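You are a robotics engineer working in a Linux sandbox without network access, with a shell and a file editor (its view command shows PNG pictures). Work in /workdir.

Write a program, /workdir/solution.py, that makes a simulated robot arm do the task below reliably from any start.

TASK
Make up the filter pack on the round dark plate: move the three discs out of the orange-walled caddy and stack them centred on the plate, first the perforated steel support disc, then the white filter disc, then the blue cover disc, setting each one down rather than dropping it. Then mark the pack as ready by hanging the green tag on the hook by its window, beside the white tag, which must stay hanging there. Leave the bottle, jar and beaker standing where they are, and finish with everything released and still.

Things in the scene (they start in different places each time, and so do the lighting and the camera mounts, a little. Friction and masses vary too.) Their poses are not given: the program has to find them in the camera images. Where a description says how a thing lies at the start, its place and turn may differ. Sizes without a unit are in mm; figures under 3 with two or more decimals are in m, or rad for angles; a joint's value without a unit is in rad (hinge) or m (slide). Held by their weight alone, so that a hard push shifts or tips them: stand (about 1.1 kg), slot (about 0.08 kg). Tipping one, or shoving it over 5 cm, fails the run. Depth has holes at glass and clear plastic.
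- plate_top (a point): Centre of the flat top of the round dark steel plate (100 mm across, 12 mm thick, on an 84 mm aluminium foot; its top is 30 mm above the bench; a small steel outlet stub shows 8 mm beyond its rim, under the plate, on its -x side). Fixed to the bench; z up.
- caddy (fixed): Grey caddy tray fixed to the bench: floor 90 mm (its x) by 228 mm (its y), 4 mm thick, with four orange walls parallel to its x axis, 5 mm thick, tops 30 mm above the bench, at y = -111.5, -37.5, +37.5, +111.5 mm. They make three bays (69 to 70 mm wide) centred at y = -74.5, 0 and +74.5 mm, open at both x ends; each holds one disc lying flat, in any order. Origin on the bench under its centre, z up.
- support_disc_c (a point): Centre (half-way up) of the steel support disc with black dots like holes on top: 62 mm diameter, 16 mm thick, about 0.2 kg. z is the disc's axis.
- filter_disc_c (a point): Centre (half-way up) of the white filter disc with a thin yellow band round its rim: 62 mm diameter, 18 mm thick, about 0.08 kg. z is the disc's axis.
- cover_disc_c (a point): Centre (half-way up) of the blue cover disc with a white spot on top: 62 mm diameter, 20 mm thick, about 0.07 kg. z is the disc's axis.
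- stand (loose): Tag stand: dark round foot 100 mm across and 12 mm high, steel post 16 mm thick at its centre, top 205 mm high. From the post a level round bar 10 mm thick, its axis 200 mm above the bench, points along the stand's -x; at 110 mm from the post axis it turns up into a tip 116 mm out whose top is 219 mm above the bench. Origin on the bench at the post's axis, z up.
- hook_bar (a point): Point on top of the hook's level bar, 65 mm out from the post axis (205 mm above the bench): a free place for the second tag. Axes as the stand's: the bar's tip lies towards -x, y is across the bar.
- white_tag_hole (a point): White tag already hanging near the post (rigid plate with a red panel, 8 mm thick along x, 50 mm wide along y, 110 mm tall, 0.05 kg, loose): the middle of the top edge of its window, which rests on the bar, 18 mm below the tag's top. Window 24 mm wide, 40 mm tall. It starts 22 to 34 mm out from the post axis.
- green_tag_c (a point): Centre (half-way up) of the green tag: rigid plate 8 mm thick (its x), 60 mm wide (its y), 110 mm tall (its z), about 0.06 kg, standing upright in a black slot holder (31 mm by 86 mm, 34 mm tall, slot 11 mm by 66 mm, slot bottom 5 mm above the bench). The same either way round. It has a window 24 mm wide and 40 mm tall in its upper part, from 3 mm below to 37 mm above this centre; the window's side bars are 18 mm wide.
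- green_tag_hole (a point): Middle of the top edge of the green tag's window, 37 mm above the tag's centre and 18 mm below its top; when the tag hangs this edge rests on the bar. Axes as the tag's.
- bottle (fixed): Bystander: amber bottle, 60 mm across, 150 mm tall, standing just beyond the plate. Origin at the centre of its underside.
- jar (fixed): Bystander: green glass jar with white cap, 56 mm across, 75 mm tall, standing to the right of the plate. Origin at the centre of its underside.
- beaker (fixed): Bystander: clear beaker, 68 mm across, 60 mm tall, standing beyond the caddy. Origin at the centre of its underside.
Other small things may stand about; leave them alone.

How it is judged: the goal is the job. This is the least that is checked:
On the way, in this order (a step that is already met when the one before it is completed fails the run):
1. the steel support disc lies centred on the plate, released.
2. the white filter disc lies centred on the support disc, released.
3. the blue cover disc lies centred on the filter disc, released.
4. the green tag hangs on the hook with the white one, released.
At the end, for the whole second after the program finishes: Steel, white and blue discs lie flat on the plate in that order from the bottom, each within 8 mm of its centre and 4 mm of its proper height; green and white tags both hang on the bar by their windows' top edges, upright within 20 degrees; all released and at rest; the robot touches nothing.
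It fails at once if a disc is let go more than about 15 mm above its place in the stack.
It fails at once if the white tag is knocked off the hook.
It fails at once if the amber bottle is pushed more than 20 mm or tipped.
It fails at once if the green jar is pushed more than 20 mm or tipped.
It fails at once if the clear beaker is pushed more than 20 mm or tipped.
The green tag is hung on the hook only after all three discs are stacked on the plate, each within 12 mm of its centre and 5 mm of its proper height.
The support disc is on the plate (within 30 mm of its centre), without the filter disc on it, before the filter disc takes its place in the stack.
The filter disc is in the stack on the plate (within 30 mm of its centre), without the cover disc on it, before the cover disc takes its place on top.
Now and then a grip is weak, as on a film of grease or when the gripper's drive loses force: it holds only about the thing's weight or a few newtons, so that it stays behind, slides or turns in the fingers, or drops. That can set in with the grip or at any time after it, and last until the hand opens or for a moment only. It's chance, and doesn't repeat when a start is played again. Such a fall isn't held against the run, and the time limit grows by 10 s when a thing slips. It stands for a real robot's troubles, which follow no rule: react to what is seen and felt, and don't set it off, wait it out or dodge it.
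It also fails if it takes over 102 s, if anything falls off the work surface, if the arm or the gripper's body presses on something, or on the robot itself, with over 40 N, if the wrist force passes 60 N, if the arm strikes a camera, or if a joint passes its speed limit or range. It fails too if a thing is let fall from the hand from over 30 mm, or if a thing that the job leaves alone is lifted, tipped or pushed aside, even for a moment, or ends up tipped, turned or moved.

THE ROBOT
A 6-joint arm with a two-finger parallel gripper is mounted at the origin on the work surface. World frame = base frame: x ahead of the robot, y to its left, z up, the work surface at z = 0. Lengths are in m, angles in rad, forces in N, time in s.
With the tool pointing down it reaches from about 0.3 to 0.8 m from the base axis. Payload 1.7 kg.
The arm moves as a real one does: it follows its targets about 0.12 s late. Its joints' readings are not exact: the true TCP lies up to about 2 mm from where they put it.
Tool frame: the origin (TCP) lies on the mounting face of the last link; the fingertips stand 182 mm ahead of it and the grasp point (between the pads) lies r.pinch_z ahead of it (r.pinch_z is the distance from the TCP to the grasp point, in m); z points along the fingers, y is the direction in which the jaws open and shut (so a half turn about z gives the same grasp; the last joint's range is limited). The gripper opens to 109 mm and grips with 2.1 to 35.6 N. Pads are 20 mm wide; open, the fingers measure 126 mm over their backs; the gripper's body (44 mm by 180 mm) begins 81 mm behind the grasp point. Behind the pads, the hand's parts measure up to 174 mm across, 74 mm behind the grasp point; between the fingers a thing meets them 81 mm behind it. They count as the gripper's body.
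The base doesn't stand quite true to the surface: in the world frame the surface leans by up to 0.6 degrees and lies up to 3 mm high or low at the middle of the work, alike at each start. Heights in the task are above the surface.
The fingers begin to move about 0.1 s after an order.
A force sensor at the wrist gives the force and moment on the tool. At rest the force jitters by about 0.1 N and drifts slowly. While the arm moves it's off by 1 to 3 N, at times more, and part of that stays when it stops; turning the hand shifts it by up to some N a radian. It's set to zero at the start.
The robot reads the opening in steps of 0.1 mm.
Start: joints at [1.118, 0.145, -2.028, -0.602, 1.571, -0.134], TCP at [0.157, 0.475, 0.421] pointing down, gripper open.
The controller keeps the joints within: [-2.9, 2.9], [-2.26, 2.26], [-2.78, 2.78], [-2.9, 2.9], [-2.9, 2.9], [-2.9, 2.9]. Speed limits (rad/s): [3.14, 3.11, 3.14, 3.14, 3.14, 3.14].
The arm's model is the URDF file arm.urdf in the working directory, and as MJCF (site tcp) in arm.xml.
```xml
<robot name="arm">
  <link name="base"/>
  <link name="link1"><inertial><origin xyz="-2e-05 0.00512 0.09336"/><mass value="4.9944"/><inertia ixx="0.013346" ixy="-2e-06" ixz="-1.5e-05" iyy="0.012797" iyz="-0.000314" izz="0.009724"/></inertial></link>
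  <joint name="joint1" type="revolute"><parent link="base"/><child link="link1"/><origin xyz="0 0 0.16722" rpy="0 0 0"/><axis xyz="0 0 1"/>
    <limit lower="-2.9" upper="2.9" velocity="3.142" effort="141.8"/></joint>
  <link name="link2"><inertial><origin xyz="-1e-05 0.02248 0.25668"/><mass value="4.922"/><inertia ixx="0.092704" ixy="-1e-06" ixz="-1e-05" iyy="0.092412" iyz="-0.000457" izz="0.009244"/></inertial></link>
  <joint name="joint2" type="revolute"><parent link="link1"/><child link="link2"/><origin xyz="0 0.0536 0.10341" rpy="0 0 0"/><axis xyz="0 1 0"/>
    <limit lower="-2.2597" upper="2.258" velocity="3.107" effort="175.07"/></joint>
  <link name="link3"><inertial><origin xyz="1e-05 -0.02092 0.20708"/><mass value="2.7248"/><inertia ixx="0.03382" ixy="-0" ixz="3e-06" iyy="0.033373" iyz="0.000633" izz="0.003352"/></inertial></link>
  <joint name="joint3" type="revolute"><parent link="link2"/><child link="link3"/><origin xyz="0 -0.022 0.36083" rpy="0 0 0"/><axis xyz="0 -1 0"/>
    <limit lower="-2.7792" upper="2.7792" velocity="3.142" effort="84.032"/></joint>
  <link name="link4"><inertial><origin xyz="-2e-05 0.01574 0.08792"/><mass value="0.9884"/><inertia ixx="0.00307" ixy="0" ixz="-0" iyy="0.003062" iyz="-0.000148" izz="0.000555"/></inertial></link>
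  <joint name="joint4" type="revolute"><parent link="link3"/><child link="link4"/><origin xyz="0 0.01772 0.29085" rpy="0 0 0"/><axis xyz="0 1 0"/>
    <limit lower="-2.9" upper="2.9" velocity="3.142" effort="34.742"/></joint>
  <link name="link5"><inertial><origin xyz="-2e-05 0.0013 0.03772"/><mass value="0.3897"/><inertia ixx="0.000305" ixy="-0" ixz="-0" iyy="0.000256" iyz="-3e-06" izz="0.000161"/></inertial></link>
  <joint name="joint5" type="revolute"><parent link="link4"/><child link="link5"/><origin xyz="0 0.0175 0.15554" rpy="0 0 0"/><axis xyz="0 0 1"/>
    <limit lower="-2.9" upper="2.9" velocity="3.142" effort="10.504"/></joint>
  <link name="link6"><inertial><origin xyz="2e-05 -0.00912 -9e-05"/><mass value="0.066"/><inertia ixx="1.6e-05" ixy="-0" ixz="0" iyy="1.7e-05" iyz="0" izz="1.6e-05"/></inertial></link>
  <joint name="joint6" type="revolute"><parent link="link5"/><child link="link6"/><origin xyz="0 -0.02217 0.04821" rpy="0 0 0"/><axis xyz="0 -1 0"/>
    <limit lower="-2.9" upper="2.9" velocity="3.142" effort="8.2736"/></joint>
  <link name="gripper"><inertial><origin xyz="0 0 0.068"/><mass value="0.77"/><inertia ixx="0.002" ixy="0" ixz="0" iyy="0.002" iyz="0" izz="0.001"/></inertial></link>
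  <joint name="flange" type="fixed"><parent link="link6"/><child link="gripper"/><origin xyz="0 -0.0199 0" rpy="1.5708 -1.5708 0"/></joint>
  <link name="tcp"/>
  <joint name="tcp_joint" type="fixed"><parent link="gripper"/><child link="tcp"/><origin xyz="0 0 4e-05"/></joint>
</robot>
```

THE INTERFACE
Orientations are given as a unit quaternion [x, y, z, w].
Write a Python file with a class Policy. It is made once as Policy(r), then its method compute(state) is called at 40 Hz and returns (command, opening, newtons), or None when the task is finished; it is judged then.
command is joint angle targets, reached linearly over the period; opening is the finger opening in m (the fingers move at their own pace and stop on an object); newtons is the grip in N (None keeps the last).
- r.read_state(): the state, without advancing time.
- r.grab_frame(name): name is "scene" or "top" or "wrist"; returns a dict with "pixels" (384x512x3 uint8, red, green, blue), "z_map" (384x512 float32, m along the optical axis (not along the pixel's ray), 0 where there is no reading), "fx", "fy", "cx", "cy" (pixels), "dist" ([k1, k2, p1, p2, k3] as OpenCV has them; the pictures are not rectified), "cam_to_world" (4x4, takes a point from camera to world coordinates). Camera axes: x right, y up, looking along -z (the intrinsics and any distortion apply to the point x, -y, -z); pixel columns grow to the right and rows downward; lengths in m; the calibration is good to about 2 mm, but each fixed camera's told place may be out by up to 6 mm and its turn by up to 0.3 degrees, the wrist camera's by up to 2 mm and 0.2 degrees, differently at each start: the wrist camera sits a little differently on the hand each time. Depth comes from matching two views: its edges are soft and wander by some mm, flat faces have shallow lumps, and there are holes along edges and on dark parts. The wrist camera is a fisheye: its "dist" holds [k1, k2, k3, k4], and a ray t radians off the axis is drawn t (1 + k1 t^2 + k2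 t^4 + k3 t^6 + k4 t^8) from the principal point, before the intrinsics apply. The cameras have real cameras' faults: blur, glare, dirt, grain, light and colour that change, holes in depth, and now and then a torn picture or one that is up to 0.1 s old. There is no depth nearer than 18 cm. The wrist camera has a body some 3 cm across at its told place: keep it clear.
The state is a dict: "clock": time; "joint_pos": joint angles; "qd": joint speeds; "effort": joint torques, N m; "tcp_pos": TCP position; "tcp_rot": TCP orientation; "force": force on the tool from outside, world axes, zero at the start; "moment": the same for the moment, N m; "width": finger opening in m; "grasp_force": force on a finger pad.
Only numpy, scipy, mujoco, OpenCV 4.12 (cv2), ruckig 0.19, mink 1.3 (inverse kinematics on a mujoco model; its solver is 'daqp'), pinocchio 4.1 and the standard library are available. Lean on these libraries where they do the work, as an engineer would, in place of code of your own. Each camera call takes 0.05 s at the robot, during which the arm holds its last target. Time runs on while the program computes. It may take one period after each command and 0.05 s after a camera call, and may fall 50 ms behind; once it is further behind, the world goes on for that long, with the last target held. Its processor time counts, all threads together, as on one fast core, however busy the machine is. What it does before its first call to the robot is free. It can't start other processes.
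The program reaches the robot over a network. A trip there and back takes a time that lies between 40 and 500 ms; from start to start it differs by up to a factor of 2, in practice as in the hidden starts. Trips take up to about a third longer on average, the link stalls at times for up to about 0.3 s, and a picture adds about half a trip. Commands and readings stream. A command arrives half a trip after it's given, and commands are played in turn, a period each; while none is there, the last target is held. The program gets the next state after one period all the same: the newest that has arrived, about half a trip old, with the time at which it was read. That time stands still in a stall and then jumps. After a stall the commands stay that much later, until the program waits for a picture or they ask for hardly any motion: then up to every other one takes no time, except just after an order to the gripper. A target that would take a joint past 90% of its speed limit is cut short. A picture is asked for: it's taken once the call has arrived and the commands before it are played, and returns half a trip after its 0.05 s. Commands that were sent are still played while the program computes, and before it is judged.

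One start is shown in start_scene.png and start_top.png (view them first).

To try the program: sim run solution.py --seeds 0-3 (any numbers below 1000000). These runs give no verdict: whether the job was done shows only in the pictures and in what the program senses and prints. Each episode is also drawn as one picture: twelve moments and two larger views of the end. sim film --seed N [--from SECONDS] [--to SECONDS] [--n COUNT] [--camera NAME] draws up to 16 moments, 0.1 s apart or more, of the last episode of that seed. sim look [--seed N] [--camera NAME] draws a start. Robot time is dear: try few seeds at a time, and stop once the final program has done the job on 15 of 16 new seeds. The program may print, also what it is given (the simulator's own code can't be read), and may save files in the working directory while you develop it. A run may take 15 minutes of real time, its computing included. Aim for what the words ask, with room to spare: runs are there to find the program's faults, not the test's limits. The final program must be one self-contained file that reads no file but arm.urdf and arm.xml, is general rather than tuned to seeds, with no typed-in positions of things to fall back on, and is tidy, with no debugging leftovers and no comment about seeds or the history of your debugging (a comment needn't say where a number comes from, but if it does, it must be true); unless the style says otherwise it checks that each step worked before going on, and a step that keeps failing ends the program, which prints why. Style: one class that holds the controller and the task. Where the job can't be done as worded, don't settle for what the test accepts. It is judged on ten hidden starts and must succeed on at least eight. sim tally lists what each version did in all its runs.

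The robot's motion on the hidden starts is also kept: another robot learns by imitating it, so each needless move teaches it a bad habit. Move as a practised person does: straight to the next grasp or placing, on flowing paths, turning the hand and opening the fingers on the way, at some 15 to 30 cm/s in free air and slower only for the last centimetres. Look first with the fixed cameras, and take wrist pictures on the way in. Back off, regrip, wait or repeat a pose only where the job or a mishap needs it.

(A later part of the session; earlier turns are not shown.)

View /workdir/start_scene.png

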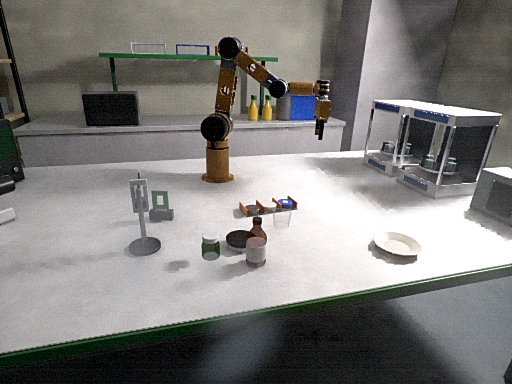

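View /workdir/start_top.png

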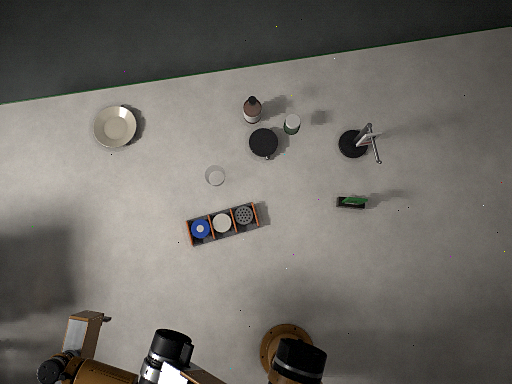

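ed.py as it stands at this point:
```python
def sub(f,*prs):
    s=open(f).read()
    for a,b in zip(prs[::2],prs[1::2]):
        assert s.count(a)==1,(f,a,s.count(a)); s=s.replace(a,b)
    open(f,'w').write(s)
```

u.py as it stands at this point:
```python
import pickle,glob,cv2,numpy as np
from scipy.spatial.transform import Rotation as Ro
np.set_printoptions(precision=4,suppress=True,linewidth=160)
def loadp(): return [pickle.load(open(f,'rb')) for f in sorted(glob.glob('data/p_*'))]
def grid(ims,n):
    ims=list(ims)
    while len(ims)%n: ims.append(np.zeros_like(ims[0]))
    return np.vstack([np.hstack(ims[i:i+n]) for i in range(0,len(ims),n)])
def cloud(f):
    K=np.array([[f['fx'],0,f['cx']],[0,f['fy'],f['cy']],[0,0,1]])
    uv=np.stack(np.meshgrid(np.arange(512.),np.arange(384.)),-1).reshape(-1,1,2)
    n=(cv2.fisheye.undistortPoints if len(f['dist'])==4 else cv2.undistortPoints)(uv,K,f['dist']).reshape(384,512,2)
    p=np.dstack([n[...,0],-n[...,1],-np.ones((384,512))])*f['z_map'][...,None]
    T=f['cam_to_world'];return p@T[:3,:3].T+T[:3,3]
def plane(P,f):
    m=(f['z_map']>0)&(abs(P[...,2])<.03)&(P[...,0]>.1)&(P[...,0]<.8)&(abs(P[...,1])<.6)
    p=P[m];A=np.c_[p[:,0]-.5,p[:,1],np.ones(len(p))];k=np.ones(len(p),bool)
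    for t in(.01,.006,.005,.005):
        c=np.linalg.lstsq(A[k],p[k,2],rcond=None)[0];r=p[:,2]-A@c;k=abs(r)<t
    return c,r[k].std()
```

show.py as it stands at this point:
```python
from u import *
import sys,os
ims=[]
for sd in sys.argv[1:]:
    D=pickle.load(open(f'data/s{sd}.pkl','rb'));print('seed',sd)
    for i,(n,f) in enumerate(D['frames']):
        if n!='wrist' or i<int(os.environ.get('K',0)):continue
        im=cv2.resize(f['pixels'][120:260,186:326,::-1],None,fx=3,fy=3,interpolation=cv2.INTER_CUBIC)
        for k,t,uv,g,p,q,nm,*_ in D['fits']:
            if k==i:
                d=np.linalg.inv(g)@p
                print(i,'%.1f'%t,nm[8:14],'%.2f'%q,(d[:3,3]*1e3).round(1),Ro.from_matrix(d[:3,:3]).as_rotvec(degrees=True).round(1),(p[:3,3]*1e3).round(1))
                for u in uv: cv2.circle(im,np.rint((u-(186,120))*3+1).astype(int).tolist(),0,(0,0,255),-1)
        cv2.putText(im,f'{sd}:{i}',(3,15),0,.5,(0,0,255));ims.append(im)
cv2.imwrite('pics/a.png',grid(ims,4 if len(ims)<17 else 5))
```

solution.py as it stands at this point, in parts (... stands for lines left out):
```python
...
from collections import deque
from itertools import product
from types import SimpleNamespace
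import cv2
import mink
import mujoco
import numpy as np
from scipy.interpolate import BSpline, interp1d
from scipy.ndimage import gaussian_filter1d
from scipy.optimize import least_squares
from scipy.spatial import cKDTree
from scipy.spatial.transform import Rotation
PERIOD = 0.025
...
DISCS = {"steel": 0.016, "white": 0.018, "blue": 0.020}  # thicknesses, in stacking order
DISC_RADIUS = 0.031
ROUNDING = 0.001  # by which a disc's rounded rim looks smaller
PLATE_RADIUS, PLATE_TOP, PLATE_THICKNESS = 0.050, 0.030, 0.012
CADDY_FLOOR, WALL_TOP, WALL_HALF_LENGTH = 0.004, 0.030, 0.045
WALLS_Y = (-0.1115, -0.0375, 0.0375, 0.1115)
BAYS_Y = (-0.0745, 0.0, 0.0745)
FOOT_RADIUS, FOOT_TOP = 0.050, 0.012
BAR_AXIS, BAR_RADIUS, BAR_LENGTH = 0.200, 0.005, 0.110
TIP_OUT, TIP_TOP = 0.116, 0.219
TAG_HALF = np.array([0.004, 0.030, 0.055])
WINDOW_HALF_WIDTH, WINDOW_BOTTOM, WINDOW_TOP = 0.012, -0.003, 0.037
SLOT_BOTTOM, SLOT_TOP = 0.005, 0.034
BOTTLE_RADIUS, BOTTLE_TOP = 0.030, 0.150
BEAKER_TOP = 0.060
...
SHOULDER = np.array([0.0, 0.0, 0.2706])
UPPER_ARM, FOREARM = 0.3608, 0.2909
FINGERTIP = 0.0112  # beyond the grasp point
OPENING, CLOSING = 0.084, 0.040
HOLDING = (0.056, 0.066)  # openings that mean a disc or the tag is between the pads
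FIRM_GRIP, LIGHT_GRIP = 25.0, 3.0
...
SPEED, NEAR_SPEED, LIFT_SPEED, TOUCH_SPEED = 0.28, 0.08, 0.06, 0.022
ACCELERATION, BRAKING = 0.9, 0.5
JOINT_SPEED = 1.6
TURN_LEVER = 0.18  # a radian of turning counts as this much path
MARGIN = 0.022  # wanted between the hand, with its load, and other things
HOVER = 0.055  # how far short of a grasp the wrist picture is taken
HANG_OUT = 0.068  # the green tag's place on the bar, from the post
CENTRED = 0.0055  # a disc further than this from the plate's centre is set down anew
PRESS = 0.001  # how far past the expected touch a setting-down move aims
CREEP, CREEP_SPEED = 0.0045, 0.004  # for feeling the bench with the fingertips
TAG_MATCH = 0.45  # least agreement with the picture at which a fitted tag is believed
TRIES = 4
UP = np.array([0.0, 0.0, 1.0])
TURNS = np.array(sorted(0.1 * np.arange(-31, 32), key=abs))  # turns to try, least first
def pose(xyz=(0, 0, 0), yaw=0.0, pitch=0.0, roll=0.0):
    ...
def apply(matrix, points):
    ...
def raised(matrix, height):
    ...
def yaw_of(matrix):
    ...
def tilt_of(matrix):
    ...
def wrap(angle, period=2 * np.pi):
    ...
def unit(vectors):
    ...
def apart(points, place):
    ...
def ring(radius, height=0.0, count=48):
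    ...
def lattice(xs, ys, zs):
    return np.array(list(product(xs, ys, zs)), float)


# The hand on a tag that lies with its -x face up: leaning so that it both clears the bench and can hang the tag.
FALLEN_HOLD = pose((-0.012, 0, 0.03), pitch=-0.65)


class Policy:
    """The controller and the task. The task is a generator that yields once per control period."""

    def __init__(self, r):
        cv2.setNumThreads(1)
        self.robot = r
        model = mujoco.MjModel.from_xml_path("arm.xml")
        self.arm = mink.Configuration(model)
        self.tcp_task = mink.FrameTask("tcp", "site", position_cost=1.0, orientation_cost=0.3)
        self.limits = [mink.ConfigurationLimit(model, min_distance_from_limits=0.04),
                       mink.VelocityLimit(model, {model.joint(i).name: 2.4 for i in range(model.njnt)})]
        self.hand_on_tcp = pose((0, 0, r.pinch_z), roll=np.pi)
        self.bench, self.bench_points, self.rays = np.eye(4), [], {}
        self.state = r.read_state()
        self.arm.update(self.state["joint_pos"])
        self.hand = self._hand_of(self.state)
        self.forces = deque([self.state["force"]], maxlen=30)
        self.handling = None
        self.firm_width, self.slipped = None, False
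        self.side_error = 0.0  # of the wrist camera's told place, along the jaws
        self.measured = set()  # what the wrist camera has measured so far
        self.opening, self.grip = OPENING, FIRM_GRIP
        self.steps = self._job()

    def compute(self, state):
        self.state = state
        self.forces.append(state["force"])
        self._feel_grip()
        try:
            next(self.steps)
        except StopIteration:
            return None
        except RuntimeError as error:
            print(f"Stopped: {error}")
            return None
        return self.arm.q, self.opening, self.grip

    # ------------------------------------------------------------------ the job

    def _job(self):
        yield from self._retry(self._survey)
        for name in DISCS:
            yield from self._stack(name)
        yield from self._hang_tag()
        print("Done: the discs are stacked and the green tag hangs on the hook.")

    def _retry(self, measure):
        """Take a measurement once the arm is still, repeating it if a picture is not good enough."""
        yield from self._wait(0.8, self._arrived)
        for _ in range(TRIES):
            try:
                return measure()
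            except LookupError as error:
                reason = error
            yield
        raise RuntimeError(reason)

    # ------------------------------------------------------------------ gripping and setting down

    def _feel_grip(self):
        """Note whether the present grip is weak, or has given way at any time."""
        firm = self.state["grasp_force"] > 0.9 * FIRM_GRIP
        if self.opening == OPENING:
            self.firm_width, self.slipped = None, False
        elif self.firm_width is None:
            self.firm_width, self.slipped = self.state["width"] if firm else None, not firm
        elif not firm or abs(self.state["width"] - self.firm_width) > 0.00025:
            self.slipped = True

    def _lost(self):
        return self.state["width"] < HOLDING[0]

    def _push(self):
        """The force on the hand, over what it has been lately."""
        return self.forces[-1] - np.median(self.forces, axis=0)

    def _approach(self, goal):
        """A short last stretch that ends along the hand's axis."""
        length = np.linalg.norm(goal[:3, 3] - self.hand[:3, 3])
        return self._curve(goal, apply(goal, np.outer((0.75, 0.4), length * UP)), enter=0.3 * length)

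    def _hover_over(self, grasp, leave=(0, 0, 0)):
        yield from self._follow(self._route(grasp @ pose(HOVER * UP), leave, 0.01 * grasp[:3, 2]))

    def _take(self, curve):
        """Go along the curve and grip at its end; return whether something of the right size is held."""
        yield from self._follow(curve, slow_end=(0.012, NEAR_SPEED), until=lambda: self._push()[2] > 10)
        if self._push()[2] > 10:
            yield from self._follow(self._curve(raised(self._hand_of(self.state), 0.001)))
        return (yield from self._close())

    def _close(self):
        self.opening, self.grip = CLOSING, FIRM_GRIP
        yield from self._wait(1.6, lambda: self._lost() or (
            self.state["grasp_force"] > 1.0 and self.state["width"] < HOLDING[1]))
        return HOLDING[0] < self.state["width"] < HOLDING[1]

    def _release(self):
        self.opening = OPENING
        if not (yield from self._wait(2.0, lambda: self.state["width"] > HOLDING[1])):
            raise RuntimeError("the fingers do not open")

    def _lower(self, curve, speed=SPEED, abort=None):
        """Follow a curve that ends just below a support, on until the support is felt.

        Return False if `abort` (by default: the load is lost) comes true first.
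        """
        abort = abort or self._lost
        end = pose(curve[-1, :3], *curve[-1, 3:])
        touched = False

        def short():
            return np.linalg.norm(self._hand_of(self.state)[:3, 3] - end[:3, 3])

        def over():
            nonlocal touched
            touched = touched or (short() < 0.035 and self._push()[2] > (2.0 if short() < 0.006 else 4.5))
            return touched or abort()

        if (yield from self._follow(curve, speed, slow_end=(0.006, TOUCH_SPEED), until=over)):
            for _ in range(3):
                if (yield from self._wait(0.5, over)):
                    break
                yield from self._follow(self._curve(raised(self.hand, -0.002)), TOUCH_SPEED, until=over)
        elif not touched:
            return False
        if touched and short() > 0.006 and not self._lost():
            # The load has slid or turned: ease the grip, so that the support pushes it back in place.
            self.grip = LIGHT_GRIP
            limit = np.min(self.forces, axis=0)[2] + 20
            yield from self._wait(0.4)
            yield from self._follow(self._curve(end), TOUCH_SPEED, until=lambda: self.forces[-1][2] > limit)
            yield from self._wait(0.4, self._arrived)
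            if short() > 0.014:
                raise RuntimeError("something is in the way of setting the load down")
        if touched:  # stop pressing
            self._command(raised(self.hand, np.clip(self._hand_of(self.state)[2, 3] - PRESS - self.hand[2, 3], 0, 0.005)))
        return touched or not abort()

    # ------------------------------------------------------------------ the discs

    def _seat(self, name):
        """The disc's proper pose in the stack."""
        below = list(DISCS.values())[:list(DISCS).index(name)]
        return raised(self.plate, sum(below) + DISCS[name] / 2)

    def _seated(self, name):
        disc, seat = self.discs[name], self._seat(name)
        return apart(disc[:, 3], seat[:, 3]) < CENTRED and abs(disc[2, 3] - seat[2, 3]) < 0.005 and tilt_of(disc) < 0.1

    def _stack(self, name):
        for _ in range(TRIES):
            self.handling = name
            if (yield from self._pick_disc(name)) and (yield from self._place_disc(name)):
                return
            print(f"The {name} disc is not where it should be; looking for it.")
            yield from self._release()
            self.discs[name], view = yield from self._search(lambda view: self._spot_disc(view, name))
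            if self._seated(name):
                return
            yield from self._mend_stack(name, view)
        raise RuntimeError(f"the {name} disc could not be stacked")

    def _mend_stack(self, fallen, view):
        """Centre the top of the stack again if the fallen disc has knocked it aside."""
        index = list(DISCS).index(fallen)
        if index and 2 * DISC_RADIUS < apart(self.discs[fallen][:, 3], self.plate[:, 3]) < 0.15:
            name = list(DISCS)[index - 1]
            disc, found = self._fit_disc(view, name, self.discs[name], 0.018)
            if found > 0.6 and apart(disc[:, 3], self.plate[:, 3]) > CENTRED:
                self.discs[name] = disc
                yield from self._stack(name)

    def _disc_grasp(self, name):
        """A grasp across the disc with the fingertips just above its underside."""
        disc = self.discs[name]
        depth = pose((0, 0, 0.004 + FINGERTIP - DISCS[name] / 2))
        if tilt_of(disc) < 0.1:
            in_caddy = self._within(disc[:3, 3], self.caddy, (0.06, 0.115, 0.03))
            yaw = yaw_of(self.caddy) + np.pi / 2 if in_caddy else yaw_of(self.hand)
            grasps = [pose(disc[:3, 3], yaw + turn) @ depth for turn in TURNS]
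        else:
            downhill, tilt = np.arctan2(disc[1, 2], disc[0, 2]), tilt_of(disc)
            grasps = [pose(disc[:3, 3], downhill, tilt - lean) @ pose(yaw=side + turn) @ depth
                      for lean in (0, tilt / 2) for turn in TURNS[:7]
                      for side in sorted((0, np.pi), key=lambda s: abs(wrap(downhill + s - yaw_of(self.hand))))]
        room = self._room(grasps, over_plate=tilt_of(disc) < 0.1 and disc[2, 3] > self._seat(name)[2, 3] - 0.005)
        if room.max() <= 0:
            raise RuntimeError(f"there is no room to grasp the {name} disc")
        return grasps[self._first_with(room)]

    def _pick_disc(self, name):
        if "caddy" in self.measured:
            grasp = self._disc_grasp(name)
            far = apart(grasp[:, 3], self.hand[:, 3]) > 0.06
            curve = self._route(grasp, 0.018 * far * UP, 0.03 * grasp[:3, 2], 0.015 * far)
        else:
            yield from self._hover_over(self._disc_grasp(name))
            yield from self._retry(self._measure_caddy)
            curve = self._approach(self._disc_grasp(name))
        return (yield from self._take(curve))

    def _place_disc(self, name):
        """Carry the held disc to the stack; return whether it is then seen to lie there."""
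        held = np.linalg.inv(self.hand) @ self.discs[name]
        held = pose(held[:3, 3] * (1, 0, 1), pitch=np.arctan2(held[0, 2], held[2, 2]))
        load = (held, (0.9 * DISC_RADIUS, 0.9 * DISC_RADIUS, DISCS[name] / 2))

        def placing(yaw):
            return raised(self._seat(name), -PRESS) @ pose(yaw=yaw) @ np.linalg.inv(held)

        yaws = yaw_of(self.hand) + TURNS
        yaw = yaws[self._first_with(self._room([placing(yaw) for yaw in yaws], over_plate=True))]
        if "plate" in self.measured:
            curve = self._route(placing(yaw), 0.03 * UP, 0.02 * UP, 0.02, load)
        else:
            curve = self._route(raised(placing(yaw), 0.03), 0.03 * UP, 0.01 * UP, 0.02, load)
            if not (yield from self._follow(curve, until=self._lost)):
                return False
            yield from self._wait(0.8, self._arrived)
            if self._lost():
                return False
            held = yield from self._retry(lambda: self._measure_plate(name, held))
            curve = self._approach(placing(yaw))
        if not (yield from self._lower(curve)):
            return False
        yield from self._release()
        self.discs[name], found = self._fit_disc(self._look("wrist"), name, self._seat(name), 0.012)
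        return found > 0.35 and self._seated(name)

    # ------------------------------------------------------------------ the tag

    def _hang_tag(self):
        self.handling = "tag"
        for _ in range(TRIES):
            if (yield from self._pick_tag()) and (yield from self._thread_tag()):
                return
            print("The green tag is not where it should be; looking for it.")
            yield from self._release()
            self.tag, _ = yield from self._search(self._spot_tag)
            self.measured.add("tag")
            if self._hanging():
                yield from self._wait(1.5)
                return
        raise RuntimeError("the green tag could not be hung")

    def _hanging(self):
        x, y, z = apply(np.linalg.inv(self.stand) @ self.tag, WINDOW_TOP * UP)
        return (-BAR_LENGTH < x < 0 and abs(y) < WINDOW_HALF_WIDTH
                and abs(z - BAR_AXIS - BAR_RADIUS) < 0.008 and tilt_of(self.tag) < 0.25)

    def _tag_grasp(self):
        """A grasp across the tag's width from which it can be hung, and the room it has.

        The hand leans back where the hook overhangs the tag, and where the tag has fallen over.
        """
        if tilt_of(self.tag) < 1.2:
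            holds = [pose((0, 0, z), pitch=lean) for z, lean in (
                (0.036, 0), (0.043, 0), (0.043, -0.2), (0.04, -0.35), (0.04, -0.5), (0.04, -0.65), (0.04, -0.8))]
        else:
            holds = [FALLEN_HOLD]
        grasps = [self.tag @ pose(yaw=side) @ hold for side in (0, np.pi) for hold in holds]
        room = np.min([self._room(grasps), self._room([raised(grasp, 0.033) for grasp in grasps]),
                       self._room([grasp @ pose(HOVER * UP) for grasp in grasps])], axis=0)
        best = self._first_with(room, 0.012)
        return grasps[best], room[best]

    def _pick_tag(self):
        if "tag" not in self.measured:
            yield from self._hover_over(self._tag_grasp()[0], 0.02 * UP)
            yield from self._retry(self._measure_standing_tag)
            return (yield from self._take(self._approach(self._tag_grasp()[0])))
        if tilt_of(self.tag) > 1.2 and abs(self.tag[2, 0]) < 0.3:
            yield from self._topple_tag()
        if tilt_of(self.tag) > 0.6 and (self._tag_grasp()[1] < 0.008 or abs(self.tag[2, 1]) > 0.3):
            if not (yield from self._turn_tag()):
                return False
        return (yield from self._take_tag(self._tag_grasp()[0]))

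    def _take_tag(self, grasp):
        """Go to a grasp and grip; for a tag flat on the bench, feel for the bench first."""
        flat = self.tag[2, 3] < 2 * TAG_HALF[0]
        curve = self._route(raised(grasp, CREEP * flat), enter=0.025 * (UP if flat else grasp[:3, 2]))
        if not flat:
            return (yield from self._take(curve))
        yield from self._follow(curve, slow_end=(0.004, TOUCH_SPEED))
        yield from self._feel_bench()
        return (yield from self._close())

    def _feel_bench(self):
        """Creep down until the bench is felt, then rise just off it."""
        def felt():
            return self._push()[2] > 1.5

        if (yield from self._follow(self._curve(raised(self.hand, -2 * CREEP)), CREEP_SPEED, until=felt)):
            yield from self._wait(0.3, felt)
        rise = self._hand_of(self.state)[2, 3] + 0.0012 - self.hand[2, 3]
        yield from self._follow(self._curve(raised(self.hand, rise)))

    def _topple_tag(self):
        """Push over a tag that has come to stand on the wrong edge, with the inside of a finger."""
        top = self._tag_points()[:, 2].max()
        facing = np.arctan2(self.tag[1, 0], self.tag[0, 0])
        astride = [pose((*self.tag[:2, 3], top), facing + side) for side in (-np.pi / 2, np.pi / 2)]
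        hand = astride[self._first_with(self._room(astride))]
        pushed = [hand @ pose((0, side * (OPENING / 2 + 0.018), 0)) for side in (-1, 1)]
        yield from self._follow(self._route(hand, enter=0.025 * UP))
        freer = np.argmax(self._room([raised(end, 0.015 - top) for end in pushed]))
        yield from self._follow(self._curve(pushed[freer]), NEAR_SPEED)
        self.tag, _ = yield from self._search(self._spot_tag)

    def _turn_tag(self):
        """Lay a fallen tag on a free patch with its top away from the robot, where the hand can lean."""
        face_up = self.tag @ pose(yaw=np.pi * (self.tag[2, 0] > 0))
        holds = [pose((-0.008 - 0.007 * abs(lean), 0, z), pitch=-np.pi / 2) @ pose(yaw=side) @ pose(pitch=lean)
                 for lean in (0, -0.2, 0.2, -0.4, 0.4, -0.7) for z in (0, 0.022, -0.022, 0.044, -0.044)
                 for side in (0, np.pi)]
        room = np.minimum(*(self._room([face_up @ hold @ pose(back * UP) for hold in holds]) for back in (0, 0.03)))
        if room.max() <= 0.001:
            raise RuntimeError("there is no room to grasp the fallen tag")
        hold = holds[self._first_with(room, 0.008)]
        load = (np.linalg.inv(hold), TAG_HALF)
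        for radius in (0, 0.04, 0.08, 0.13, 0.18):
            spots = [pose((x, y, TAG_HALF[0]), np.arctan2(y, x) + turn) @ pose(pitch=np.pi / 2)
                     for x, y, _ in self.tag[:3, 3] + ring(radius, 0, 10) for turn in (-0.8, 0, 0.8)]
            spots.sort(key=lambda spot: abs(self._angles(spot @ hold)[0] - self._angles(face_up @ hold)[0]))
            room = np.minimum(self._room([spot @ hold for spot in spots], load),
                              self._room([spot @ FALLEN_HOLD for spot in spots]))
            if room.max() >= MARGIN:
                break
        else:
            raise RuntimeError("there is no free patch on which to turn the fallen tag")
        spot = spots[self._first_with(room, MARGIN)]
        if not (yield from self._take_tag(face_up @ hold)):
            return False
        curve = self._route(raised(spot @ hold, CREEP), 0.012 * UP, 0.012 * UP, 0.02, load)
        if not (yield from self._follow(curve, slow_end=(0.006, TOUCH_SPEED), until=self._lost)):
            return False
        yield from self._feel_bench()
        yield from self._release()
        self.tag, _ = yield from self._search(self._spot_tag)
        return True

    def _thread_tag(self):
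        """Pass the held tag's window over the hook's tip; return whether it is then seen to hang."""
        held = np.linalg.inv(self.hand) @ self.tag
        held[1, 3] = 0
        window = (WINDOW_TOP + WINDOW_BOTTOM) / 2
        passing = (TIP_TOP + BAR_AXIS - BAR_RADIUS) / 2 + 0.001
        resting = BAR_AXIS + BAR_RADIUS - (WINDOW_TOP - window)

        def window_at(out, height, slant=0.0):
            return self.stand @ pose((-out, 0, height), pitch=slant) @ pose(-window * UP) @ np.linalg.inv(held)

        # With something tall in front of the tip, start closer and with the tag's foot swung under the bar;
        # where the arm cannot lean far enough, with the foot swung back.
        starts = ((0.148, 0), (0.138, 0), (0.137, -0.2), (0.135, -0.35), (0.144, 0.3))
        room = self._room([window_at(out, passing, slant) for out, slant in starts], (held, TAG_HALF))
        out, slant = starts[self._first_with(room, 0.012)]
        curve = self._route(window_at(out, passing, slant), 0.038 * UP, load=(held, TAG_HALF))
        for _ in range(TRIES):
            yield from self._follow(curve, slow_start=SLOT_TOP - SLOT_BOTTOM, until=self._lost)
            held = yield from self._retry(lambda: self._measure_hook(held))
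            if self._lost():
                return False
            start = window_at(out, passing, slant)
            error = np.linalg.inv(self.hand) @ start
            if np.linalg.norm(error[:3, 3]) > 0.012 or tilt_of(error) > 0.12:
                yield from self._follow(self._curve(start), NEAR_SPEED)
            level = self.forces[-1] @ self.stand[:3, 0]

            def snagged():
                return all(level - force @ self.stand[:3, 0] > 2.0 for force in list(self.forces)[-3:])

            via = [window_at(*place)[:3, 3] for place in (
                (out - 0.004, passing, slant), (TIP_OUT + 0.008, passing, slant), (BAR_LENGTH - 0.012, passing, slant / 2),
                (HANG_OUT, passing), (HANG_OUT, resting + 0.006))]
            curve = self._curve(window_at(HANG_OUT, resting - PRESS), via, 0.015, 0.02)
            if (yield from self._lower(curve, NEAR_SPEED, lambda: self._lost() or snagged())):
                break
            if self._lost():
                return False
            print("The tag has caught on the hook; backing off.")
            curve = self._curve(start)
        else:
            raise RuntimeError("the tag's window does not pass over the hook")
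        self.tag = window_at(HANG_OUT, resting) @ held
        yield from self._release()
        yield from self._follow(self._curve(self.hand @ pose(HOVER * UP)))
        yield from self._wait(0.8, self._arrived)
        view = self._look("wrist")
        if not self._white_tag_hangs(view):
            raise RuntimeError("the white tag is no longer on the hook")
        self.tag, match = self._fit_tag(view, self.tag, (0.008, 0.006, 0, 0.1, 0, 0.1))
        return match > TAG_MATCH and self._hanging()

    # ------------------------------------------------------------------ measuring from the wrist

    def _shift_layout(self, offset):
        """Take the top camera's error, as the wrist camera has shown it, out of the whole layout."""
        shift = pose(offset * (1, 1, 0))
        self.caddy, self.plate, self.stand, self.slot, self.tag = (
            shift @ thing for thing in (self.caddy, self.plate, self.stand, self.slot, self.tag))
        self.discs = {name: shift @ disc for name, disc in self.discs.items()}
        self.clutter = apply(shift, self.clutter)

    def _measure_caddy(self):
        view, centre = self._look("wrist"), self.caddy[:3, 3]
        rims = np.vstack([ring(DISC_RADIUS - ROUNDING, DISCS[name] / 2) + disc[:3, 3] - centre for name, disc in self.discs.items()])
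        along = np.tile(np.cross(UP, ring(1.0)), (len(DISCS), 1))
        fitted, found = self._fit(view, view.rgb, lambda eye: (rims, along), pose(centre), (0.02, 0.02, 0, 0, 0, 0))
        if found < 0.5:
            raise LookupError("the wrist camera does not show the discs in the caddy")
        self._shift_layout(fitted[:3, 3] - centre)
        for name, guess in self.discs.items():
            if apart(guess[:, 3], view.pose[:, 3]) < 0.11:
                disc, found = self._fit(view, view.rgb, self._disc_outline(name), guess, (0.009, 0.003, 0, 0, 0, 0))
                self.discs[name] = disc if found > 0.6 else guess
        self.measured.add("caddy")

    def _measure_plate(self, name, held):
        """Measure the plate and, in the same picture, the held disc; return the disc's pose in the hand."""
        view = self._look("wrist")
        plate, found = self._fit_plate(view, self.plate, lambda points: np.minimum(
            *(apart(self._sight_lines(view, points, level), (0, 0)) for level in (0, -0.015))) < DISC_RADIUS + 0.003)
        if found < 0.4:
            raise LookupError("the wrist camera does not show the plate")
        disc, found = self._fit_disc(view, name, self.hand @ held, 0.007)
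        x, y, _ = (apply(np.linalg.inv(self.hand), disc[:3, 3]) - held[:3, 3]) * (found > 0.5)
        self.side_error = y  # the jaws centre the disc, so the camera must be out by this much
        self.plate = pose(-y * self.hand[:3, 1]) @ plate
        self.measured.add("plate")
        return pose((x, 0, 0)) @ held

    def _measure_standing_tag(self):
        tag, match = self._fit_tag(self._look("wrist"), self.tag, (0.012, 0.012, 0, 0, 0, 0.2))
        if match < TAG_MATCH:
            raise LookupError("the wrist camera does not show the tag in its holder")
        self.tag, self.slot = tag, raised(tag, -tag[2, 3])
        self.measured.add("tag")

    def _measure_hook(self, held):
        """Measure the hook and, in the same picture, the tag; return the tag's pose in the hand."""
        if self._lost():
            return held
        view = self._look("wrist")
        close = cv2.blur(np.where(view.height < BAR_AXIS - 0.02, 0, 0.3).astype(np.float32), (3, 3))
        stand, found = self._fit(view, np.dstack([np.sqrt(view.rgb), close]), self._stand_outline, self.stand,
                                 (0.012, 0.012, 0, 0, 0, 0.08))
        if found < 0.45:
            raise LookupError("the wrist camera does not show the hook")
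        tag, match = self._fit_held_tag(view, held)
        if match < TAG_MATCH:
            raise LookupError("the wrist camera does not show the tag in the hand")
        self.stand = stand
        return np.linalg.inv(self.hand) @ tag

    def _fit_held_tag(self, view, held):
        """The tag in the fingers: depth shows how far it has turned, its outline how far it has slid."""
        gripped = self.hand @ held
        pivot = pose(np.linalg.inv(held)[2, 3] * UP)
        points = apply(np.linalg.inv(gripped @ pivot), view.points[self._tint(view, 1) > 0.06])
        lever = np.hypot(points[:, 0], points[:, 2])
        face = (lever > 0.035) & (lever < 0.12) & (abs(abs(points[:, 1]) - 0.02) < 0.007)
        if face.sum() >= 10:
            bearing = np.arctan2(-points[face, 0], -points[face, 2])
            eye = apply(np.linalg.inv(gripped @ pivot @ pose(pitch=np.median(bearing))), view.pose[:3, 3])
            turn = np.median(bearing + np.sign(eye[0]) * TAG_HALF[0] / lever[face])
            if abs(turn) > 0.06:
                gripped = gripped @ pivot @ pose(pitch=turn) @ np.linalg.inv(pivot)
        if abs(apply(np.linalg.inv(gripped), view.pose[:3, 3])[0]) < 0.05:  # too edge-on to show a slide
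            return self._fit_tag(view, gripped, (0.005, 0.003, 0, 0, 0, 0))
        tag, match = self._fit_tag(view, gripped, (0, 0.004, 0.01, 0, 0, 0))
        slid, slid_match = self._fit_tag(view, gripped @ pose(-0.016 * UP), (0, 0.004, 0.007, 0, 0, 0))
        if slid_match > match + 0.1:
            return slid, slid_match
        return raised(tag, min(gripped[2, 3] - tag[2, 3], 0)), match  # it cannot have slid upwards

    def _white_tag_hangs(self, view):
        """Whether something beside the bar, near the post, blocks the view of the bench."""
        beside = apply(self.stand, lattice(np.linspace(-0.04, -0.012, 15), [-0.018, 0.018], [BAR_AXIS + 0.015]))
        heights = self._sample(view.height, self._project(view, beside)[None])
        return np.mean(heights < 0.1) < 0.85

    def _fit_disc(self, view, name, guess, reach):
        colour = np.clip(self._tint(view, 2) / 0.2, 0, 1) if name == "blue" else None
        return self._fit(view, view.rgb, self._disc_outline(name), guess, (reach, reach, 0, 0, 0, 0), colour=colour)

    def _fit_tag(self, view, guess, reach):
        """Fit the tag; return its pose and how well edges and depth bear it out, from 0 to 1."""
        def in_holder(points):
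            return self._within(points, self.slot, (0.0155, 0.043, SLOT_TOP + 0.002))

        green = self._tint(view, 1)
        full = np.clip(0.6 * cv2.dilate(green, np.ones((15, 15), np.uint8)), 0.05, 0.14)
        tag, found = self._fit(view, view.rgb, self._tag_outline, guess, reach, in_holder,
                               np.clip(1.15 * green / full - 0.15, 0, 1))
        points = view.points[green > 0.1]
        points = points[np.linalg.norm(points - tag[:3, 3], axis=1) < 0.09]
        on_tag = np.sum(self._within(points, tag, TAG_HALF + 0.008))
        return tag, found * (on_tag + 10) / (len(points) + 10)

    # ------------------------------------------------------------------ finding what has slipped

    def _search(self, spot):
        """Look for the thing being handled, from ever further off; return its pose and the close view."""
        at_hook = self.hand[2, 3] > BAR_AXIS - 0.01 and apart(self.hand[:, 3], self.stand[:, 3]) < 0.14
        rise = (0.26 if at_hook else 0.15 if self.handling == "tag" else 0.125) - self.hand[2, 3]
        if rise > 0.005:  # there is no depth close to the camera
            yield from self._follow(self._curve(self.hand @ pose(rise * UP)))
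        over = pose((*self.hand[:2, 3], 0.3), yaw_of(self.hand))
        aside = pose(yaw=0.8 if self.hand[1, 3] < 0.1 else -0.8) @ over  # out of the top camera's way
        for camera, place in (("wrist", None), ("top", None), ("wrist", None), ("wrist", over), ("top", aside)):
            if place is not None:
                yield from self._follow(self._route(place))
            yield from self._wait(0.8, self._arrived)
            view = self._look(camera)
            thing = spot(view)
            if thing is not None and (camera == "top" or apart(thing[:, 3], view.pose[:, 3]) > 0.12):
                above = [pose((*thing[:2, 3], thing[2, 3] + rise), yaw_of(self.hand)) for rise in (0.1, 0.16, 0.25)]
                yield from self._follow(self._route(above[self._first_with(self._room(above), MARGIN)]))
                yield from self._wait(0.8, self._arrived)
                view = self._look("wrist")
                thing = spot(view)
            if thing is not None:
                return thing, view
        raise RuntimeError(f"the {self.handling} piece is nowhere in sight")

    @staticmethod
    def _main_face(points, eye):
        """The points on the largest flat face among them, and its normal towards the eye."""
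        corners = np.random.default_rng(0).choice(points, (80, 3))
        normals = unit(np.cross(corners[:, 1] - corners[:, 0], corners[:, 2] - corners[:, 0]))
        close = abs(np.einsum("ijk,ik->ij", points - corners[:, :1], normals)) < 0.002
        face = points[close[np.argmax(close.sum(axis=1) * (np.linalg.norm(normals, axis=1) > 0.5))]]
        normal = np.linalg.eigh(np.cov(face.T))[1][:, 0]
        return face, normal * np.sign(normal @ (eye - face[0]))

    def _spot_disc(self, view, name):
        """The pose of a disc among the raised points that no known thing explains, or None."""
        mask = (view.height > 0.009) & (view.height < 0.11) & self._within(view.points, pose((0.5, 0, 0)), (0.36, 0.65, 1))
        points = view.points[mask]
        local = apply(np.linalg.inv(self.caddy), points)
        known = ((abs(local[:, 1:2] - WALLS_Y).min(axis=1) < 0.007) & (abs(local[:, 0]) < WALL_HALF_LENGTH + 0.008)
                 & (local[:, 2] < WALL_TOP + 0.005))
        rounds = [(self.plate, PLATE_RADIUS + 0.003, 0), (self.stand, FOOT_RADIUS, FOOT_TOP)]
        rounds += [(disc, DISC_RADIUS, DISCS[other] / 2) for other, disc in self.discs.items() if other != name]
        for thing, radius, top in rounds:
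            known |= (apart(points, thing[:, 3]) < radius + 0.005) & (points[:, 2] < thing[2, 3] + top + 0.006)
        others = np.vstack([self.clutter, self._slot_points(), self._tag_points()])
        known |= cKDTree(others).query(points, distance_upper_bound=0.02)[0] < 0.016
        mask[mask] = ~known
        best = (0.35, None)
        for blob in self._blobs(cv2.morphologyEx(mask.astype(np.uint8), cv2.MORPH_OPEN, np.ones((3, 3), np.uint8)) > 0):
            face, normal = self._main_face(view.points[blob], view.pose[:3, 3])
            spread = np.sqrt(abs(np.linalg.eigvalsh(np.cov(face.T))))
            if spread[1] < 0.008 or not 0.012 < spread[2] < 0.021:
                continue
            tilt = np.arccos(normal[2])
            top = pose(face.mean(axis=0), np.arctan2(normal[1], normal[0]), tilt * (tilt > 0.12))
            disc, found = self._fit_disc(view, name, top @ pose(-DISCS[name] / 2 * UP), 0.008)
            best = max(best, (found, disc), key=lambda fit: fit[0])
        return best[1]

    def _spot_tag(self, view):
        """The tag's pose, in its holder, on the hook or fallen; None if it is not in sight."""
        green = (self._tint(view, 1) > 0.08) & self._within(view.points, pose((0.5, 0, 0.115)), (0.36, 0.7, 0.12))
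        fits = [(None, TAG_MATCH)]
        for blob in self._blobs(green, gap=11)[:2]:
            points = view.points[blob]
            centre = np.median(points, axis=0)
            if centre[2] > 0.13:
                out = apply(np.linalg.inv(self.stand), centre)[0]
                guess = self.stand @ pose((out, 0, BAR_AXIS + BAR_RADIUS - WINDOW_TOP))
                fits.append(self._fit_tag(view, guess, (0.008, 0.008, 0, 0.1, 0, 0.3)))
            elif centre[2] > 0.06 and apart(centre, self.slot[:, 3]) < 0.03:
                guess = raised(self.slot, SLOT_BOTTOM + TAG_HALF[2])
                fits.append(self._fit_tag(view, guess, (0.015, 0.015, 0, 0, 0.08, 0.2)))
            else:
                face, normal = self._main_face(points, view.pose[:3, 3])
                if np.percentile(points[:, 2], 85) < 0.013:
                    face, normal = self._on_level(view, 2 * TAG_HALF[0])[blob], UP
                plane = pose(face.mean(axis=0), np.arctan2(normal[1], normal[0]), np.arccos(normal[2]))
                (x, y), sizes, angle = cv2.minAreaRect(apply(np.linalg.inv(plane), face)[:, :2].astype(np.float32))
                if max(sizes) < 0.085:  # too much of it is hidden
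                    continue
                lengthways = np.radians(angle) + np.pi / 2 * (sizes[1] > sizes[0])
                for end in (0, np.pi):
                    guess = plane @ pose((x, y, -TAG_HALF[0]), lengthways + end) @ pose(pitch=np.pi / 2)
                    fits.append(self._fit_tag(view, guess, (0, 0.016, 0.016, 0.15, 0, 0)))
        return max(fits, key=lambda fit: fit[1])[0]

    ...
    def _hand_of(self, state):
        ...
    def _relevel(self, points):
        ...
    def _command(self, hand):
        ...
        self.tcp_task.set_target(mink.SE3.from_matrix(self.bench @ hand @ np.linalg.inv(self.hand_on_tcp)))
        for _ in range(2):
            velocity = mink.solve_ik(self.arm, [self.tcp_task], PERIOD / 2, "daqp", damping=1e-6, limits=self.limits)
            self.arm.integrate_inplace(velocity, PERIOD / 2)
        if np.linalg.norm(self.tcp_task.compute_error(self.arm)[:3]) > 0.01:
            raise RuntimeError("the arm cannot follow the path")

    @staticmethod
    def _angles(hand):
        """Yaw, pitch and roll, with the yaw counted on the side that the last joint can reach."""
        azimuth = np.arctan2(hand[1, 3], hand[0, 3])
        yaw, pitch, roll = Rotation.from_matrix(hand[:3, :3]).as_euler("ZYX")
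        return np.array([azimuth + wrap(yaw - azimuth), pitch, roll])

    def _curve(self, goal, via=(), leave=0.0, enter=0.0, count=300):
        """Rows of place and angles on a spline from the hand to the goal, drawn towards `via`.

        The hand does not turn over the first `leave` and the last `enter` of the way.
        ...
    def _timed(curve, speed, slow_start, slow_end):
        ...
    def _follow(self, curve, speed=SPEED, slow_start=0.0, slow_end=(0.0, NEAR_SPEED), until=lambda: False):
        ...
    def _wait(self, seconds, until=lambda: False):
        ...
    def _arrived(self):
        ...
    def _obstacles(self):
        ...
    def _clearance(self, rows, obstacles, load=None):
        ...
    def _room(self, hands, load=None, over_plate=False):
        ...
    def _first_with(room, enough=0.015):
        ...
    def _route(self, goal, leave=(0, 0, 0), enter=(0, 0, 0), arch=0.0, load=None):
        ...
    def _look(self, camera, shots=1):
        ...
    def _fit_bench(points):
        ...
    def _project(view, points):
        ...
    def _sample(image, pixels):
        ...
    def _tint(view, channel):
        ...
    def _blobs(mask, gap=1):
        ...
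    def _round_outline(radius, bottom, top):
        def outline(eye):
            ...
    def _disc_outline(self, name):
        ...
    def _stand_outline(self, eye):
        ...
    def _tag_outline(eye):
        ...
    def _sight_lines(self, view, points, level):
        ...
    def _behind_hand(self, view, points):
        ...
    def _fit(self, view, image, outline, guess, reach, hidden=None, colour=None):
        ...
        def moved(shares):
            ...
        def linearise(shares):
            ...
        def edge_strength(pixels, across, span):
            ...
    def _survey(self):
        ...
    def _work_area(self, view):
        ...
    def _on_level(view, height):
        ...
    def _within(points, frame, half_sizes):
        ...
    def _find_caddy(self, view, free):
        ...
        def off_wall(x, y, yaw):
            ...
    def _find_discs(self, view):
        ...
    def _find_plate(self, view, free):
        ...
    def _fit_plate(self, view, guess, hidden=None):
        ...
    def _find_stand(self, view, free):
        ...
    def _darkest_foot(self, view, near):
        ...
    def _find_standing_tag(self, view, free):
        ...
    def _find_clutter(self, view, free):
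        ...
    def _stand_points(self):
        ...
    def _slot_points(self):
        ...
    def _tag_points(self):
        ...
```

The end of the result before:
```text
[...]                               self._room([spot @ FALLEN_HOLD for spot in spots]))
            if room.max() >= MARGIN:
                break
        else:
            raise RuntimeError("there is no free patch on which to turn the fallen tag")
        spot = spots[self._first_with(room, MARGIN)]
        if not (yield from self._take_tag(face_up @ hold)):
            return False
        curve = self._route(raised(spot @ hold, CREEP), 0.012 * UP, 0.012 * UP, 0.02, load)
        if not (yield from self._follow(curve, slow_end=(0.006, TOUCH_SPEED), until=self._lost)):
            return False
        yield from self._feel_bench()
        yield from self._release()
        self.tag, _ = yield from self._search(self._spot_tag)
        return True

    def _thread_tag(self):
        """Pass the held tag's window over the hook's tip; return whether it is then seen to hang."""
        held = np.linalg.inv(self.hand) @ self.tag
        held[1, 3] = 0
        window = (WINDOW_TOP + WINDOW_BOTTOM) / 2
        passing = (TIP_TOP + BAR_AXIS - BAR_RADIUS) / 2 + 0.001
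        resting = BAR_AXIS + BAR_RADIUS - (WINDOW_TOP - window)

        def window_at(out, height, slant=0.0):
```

```bash
cd /workdir; python - <<'E'
from ed import sub
sub('task.py',"            self._command(raised(self.hand, np.clip(self._hand_of(self.state)[2, 3] - PRESS - self.hand[2, 3], 0, 0.005)))\n",
"            excess = self._hand_of(self.state)[2, 3] - PRESS - self.hand[2, 3]\n            self._command(raised(self.hand, np.clip(excess, 0, 0.005)))\n",
"            if self._seated(name):\n",'            if "plate" in self.measured and self._seated(name):\n',
'''            self.measured.add("tag")
            if self._hanging():
                yield from self._wait(1.5)
                return
''','''            if self.tag[2, 3] > ON_HOOK:
                yield from self._wait(2.0)  # for its swing to die down
                self.tag, view = yield from self._search(self._spot_tag)
                if not (self._hanging() and self._white_tag_hangs(view)):
                    raise RuntimeError("the green tag is on the hook, but the two tags do not hang properly")
                return
''',"centre[2] > 0.13:","centre[2] > ON_HOOK:",
"(TIP_OUT + 0.008, passing, slant), (BAR_LENGTH - 0.012, passing, slant / 2),\n                (HANG_OUT","(TIP_OUT + 0.008, passing, slant),\n                (BAR_LENGTH - 0.012, passing, slant / 2), (HANG_OUT",
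"- centre for name, disc in self.discs.items()])","- centre\n                          for name, disc in self.discs.items()])",
"(view.height < 0.11) & self._within(view.points, pose((0.5, 0, 0)), (0.36, 0.65, 1))","(view.height < 0.11) & self._in_reach(view.points)",
"self._within(view.points, pose((0.5, 0, 0.115)), (0.36, 0.7, 0.12))","(view.height > -0.005) & self._in_reach(view.points)",
"    @staticmethod\n    def _main_face","""    @staticmethod
    def _in_reach(points):
        return (points[..., 0] > 0.14) & (apart(points, SHOULDER) < 0.86) & (points[..., 2] < 0.235)

    @staticmethod
    def _main_face""",
'f"the {self.handling} piece is nowhere in sight"','"what has slipped is nowhere in sight"')
sub('head.py',"CENTRED =","ON_HOOK = 0.13  # a loose tag higher than this can only be on the hook\nCENTRED =")
E
cat head.py task.py motion.py vision.py > solution.py; awk 'length>120' solution.py
cat > fin.py <<'E'
from u import *
import sys,re
ims=[]
for f in re.findall(r'picture: (\S+)',open(sys.argv[1]).read()):
    im=cv2.imread(f);w=cv2.resize(im[775:955,160:420],None,fx=2,fy=2,interpolation=2);t=cv2.resize(im[800:980,760:1000],None,fx=2,fy=2,interpolation=2)
    x=np.hstack([w,t]);cv2.putText(x,f.split('_')[-1][:-4],(4,22),0,.8,(0,0,255),2);ims.append(x)
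cv2.imwrite('pics/a.png',grid(ims,2))
E
(sim run solution.py --seeds 100-103; sim run solution.py --seeds 104-107) | tee v1.txt | grep -v -e drawn -e printed | sed 's/(forces.*limit)//'; python fin.py v1.txt
```

View /workdir/pics/a.png

```text
seed 100: ran (33.95 s, 0.12 s of it while the program computed)
  peaks : {'wrist_N': 7.54, 'joint_speed': 0.38}
    Done: the discs are stacked and the green tag hangs on the hook.
seed 101: ran (31.44 s, 0.16 s of it while the program computed)
  peaks : {'wrist_N': 4.74, 'joint_speed': 0.28}
    Done: the discs are stacked and the green tag hangs on the hook.
seed 102: ran (35.85 s, 0.09 s of it while the program computed)
  peaks : {'wrist_N': 9.79, 'joint_speed': 0.33}
    The steel disc is not where it should be; looking for it.
    Done: the discs are stacked and the green tag hangs on the hook.
seed 103: ran (38.98 s, 0.2 s of it while the program computed)
  peaks : {'wrist_N': 9.02, 'joint_speed': 0.33}
    The steel disc is not where it should be; looking for it.
    Done: the discs are stacked and the green tag hangs on the hook.
4 run
seed 104: ran (34.23 s, 0.13 s of it while the program computed)
  peaks : {'wrist_N': 9.26, 'joint_speed': 0.44}
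    The green tag is not where it should be; looking for it.
    Done: the discs are stacked and the green tag hangs on the hook.
seed 105: ran (31.23 s, 0.1 s of it while the program computed)
  peaks : {'wrist_N': 10.5, 'joint_speed': 0.43}
    Done: the discs are stacked and the green tag hangs on the hook.
seed 106: ran (33.17 s, 0.09 s of it while the program computed)
  peaks : {'wrist_N': 5.56, 'joint_speed': 0.37}
    Done: the discs are stacked and the green tag hangs on the hook.
seed 107: ran (35.19 s, 0.12 s of it while the program computed)
  peaks : {'wrist_N': 6.41, 'joint_speed': 0.41}
    The steel disc is not where it should be; looking for it.
    Done: the discs are stacked and the green tag hangs on the hook.
4 run
```

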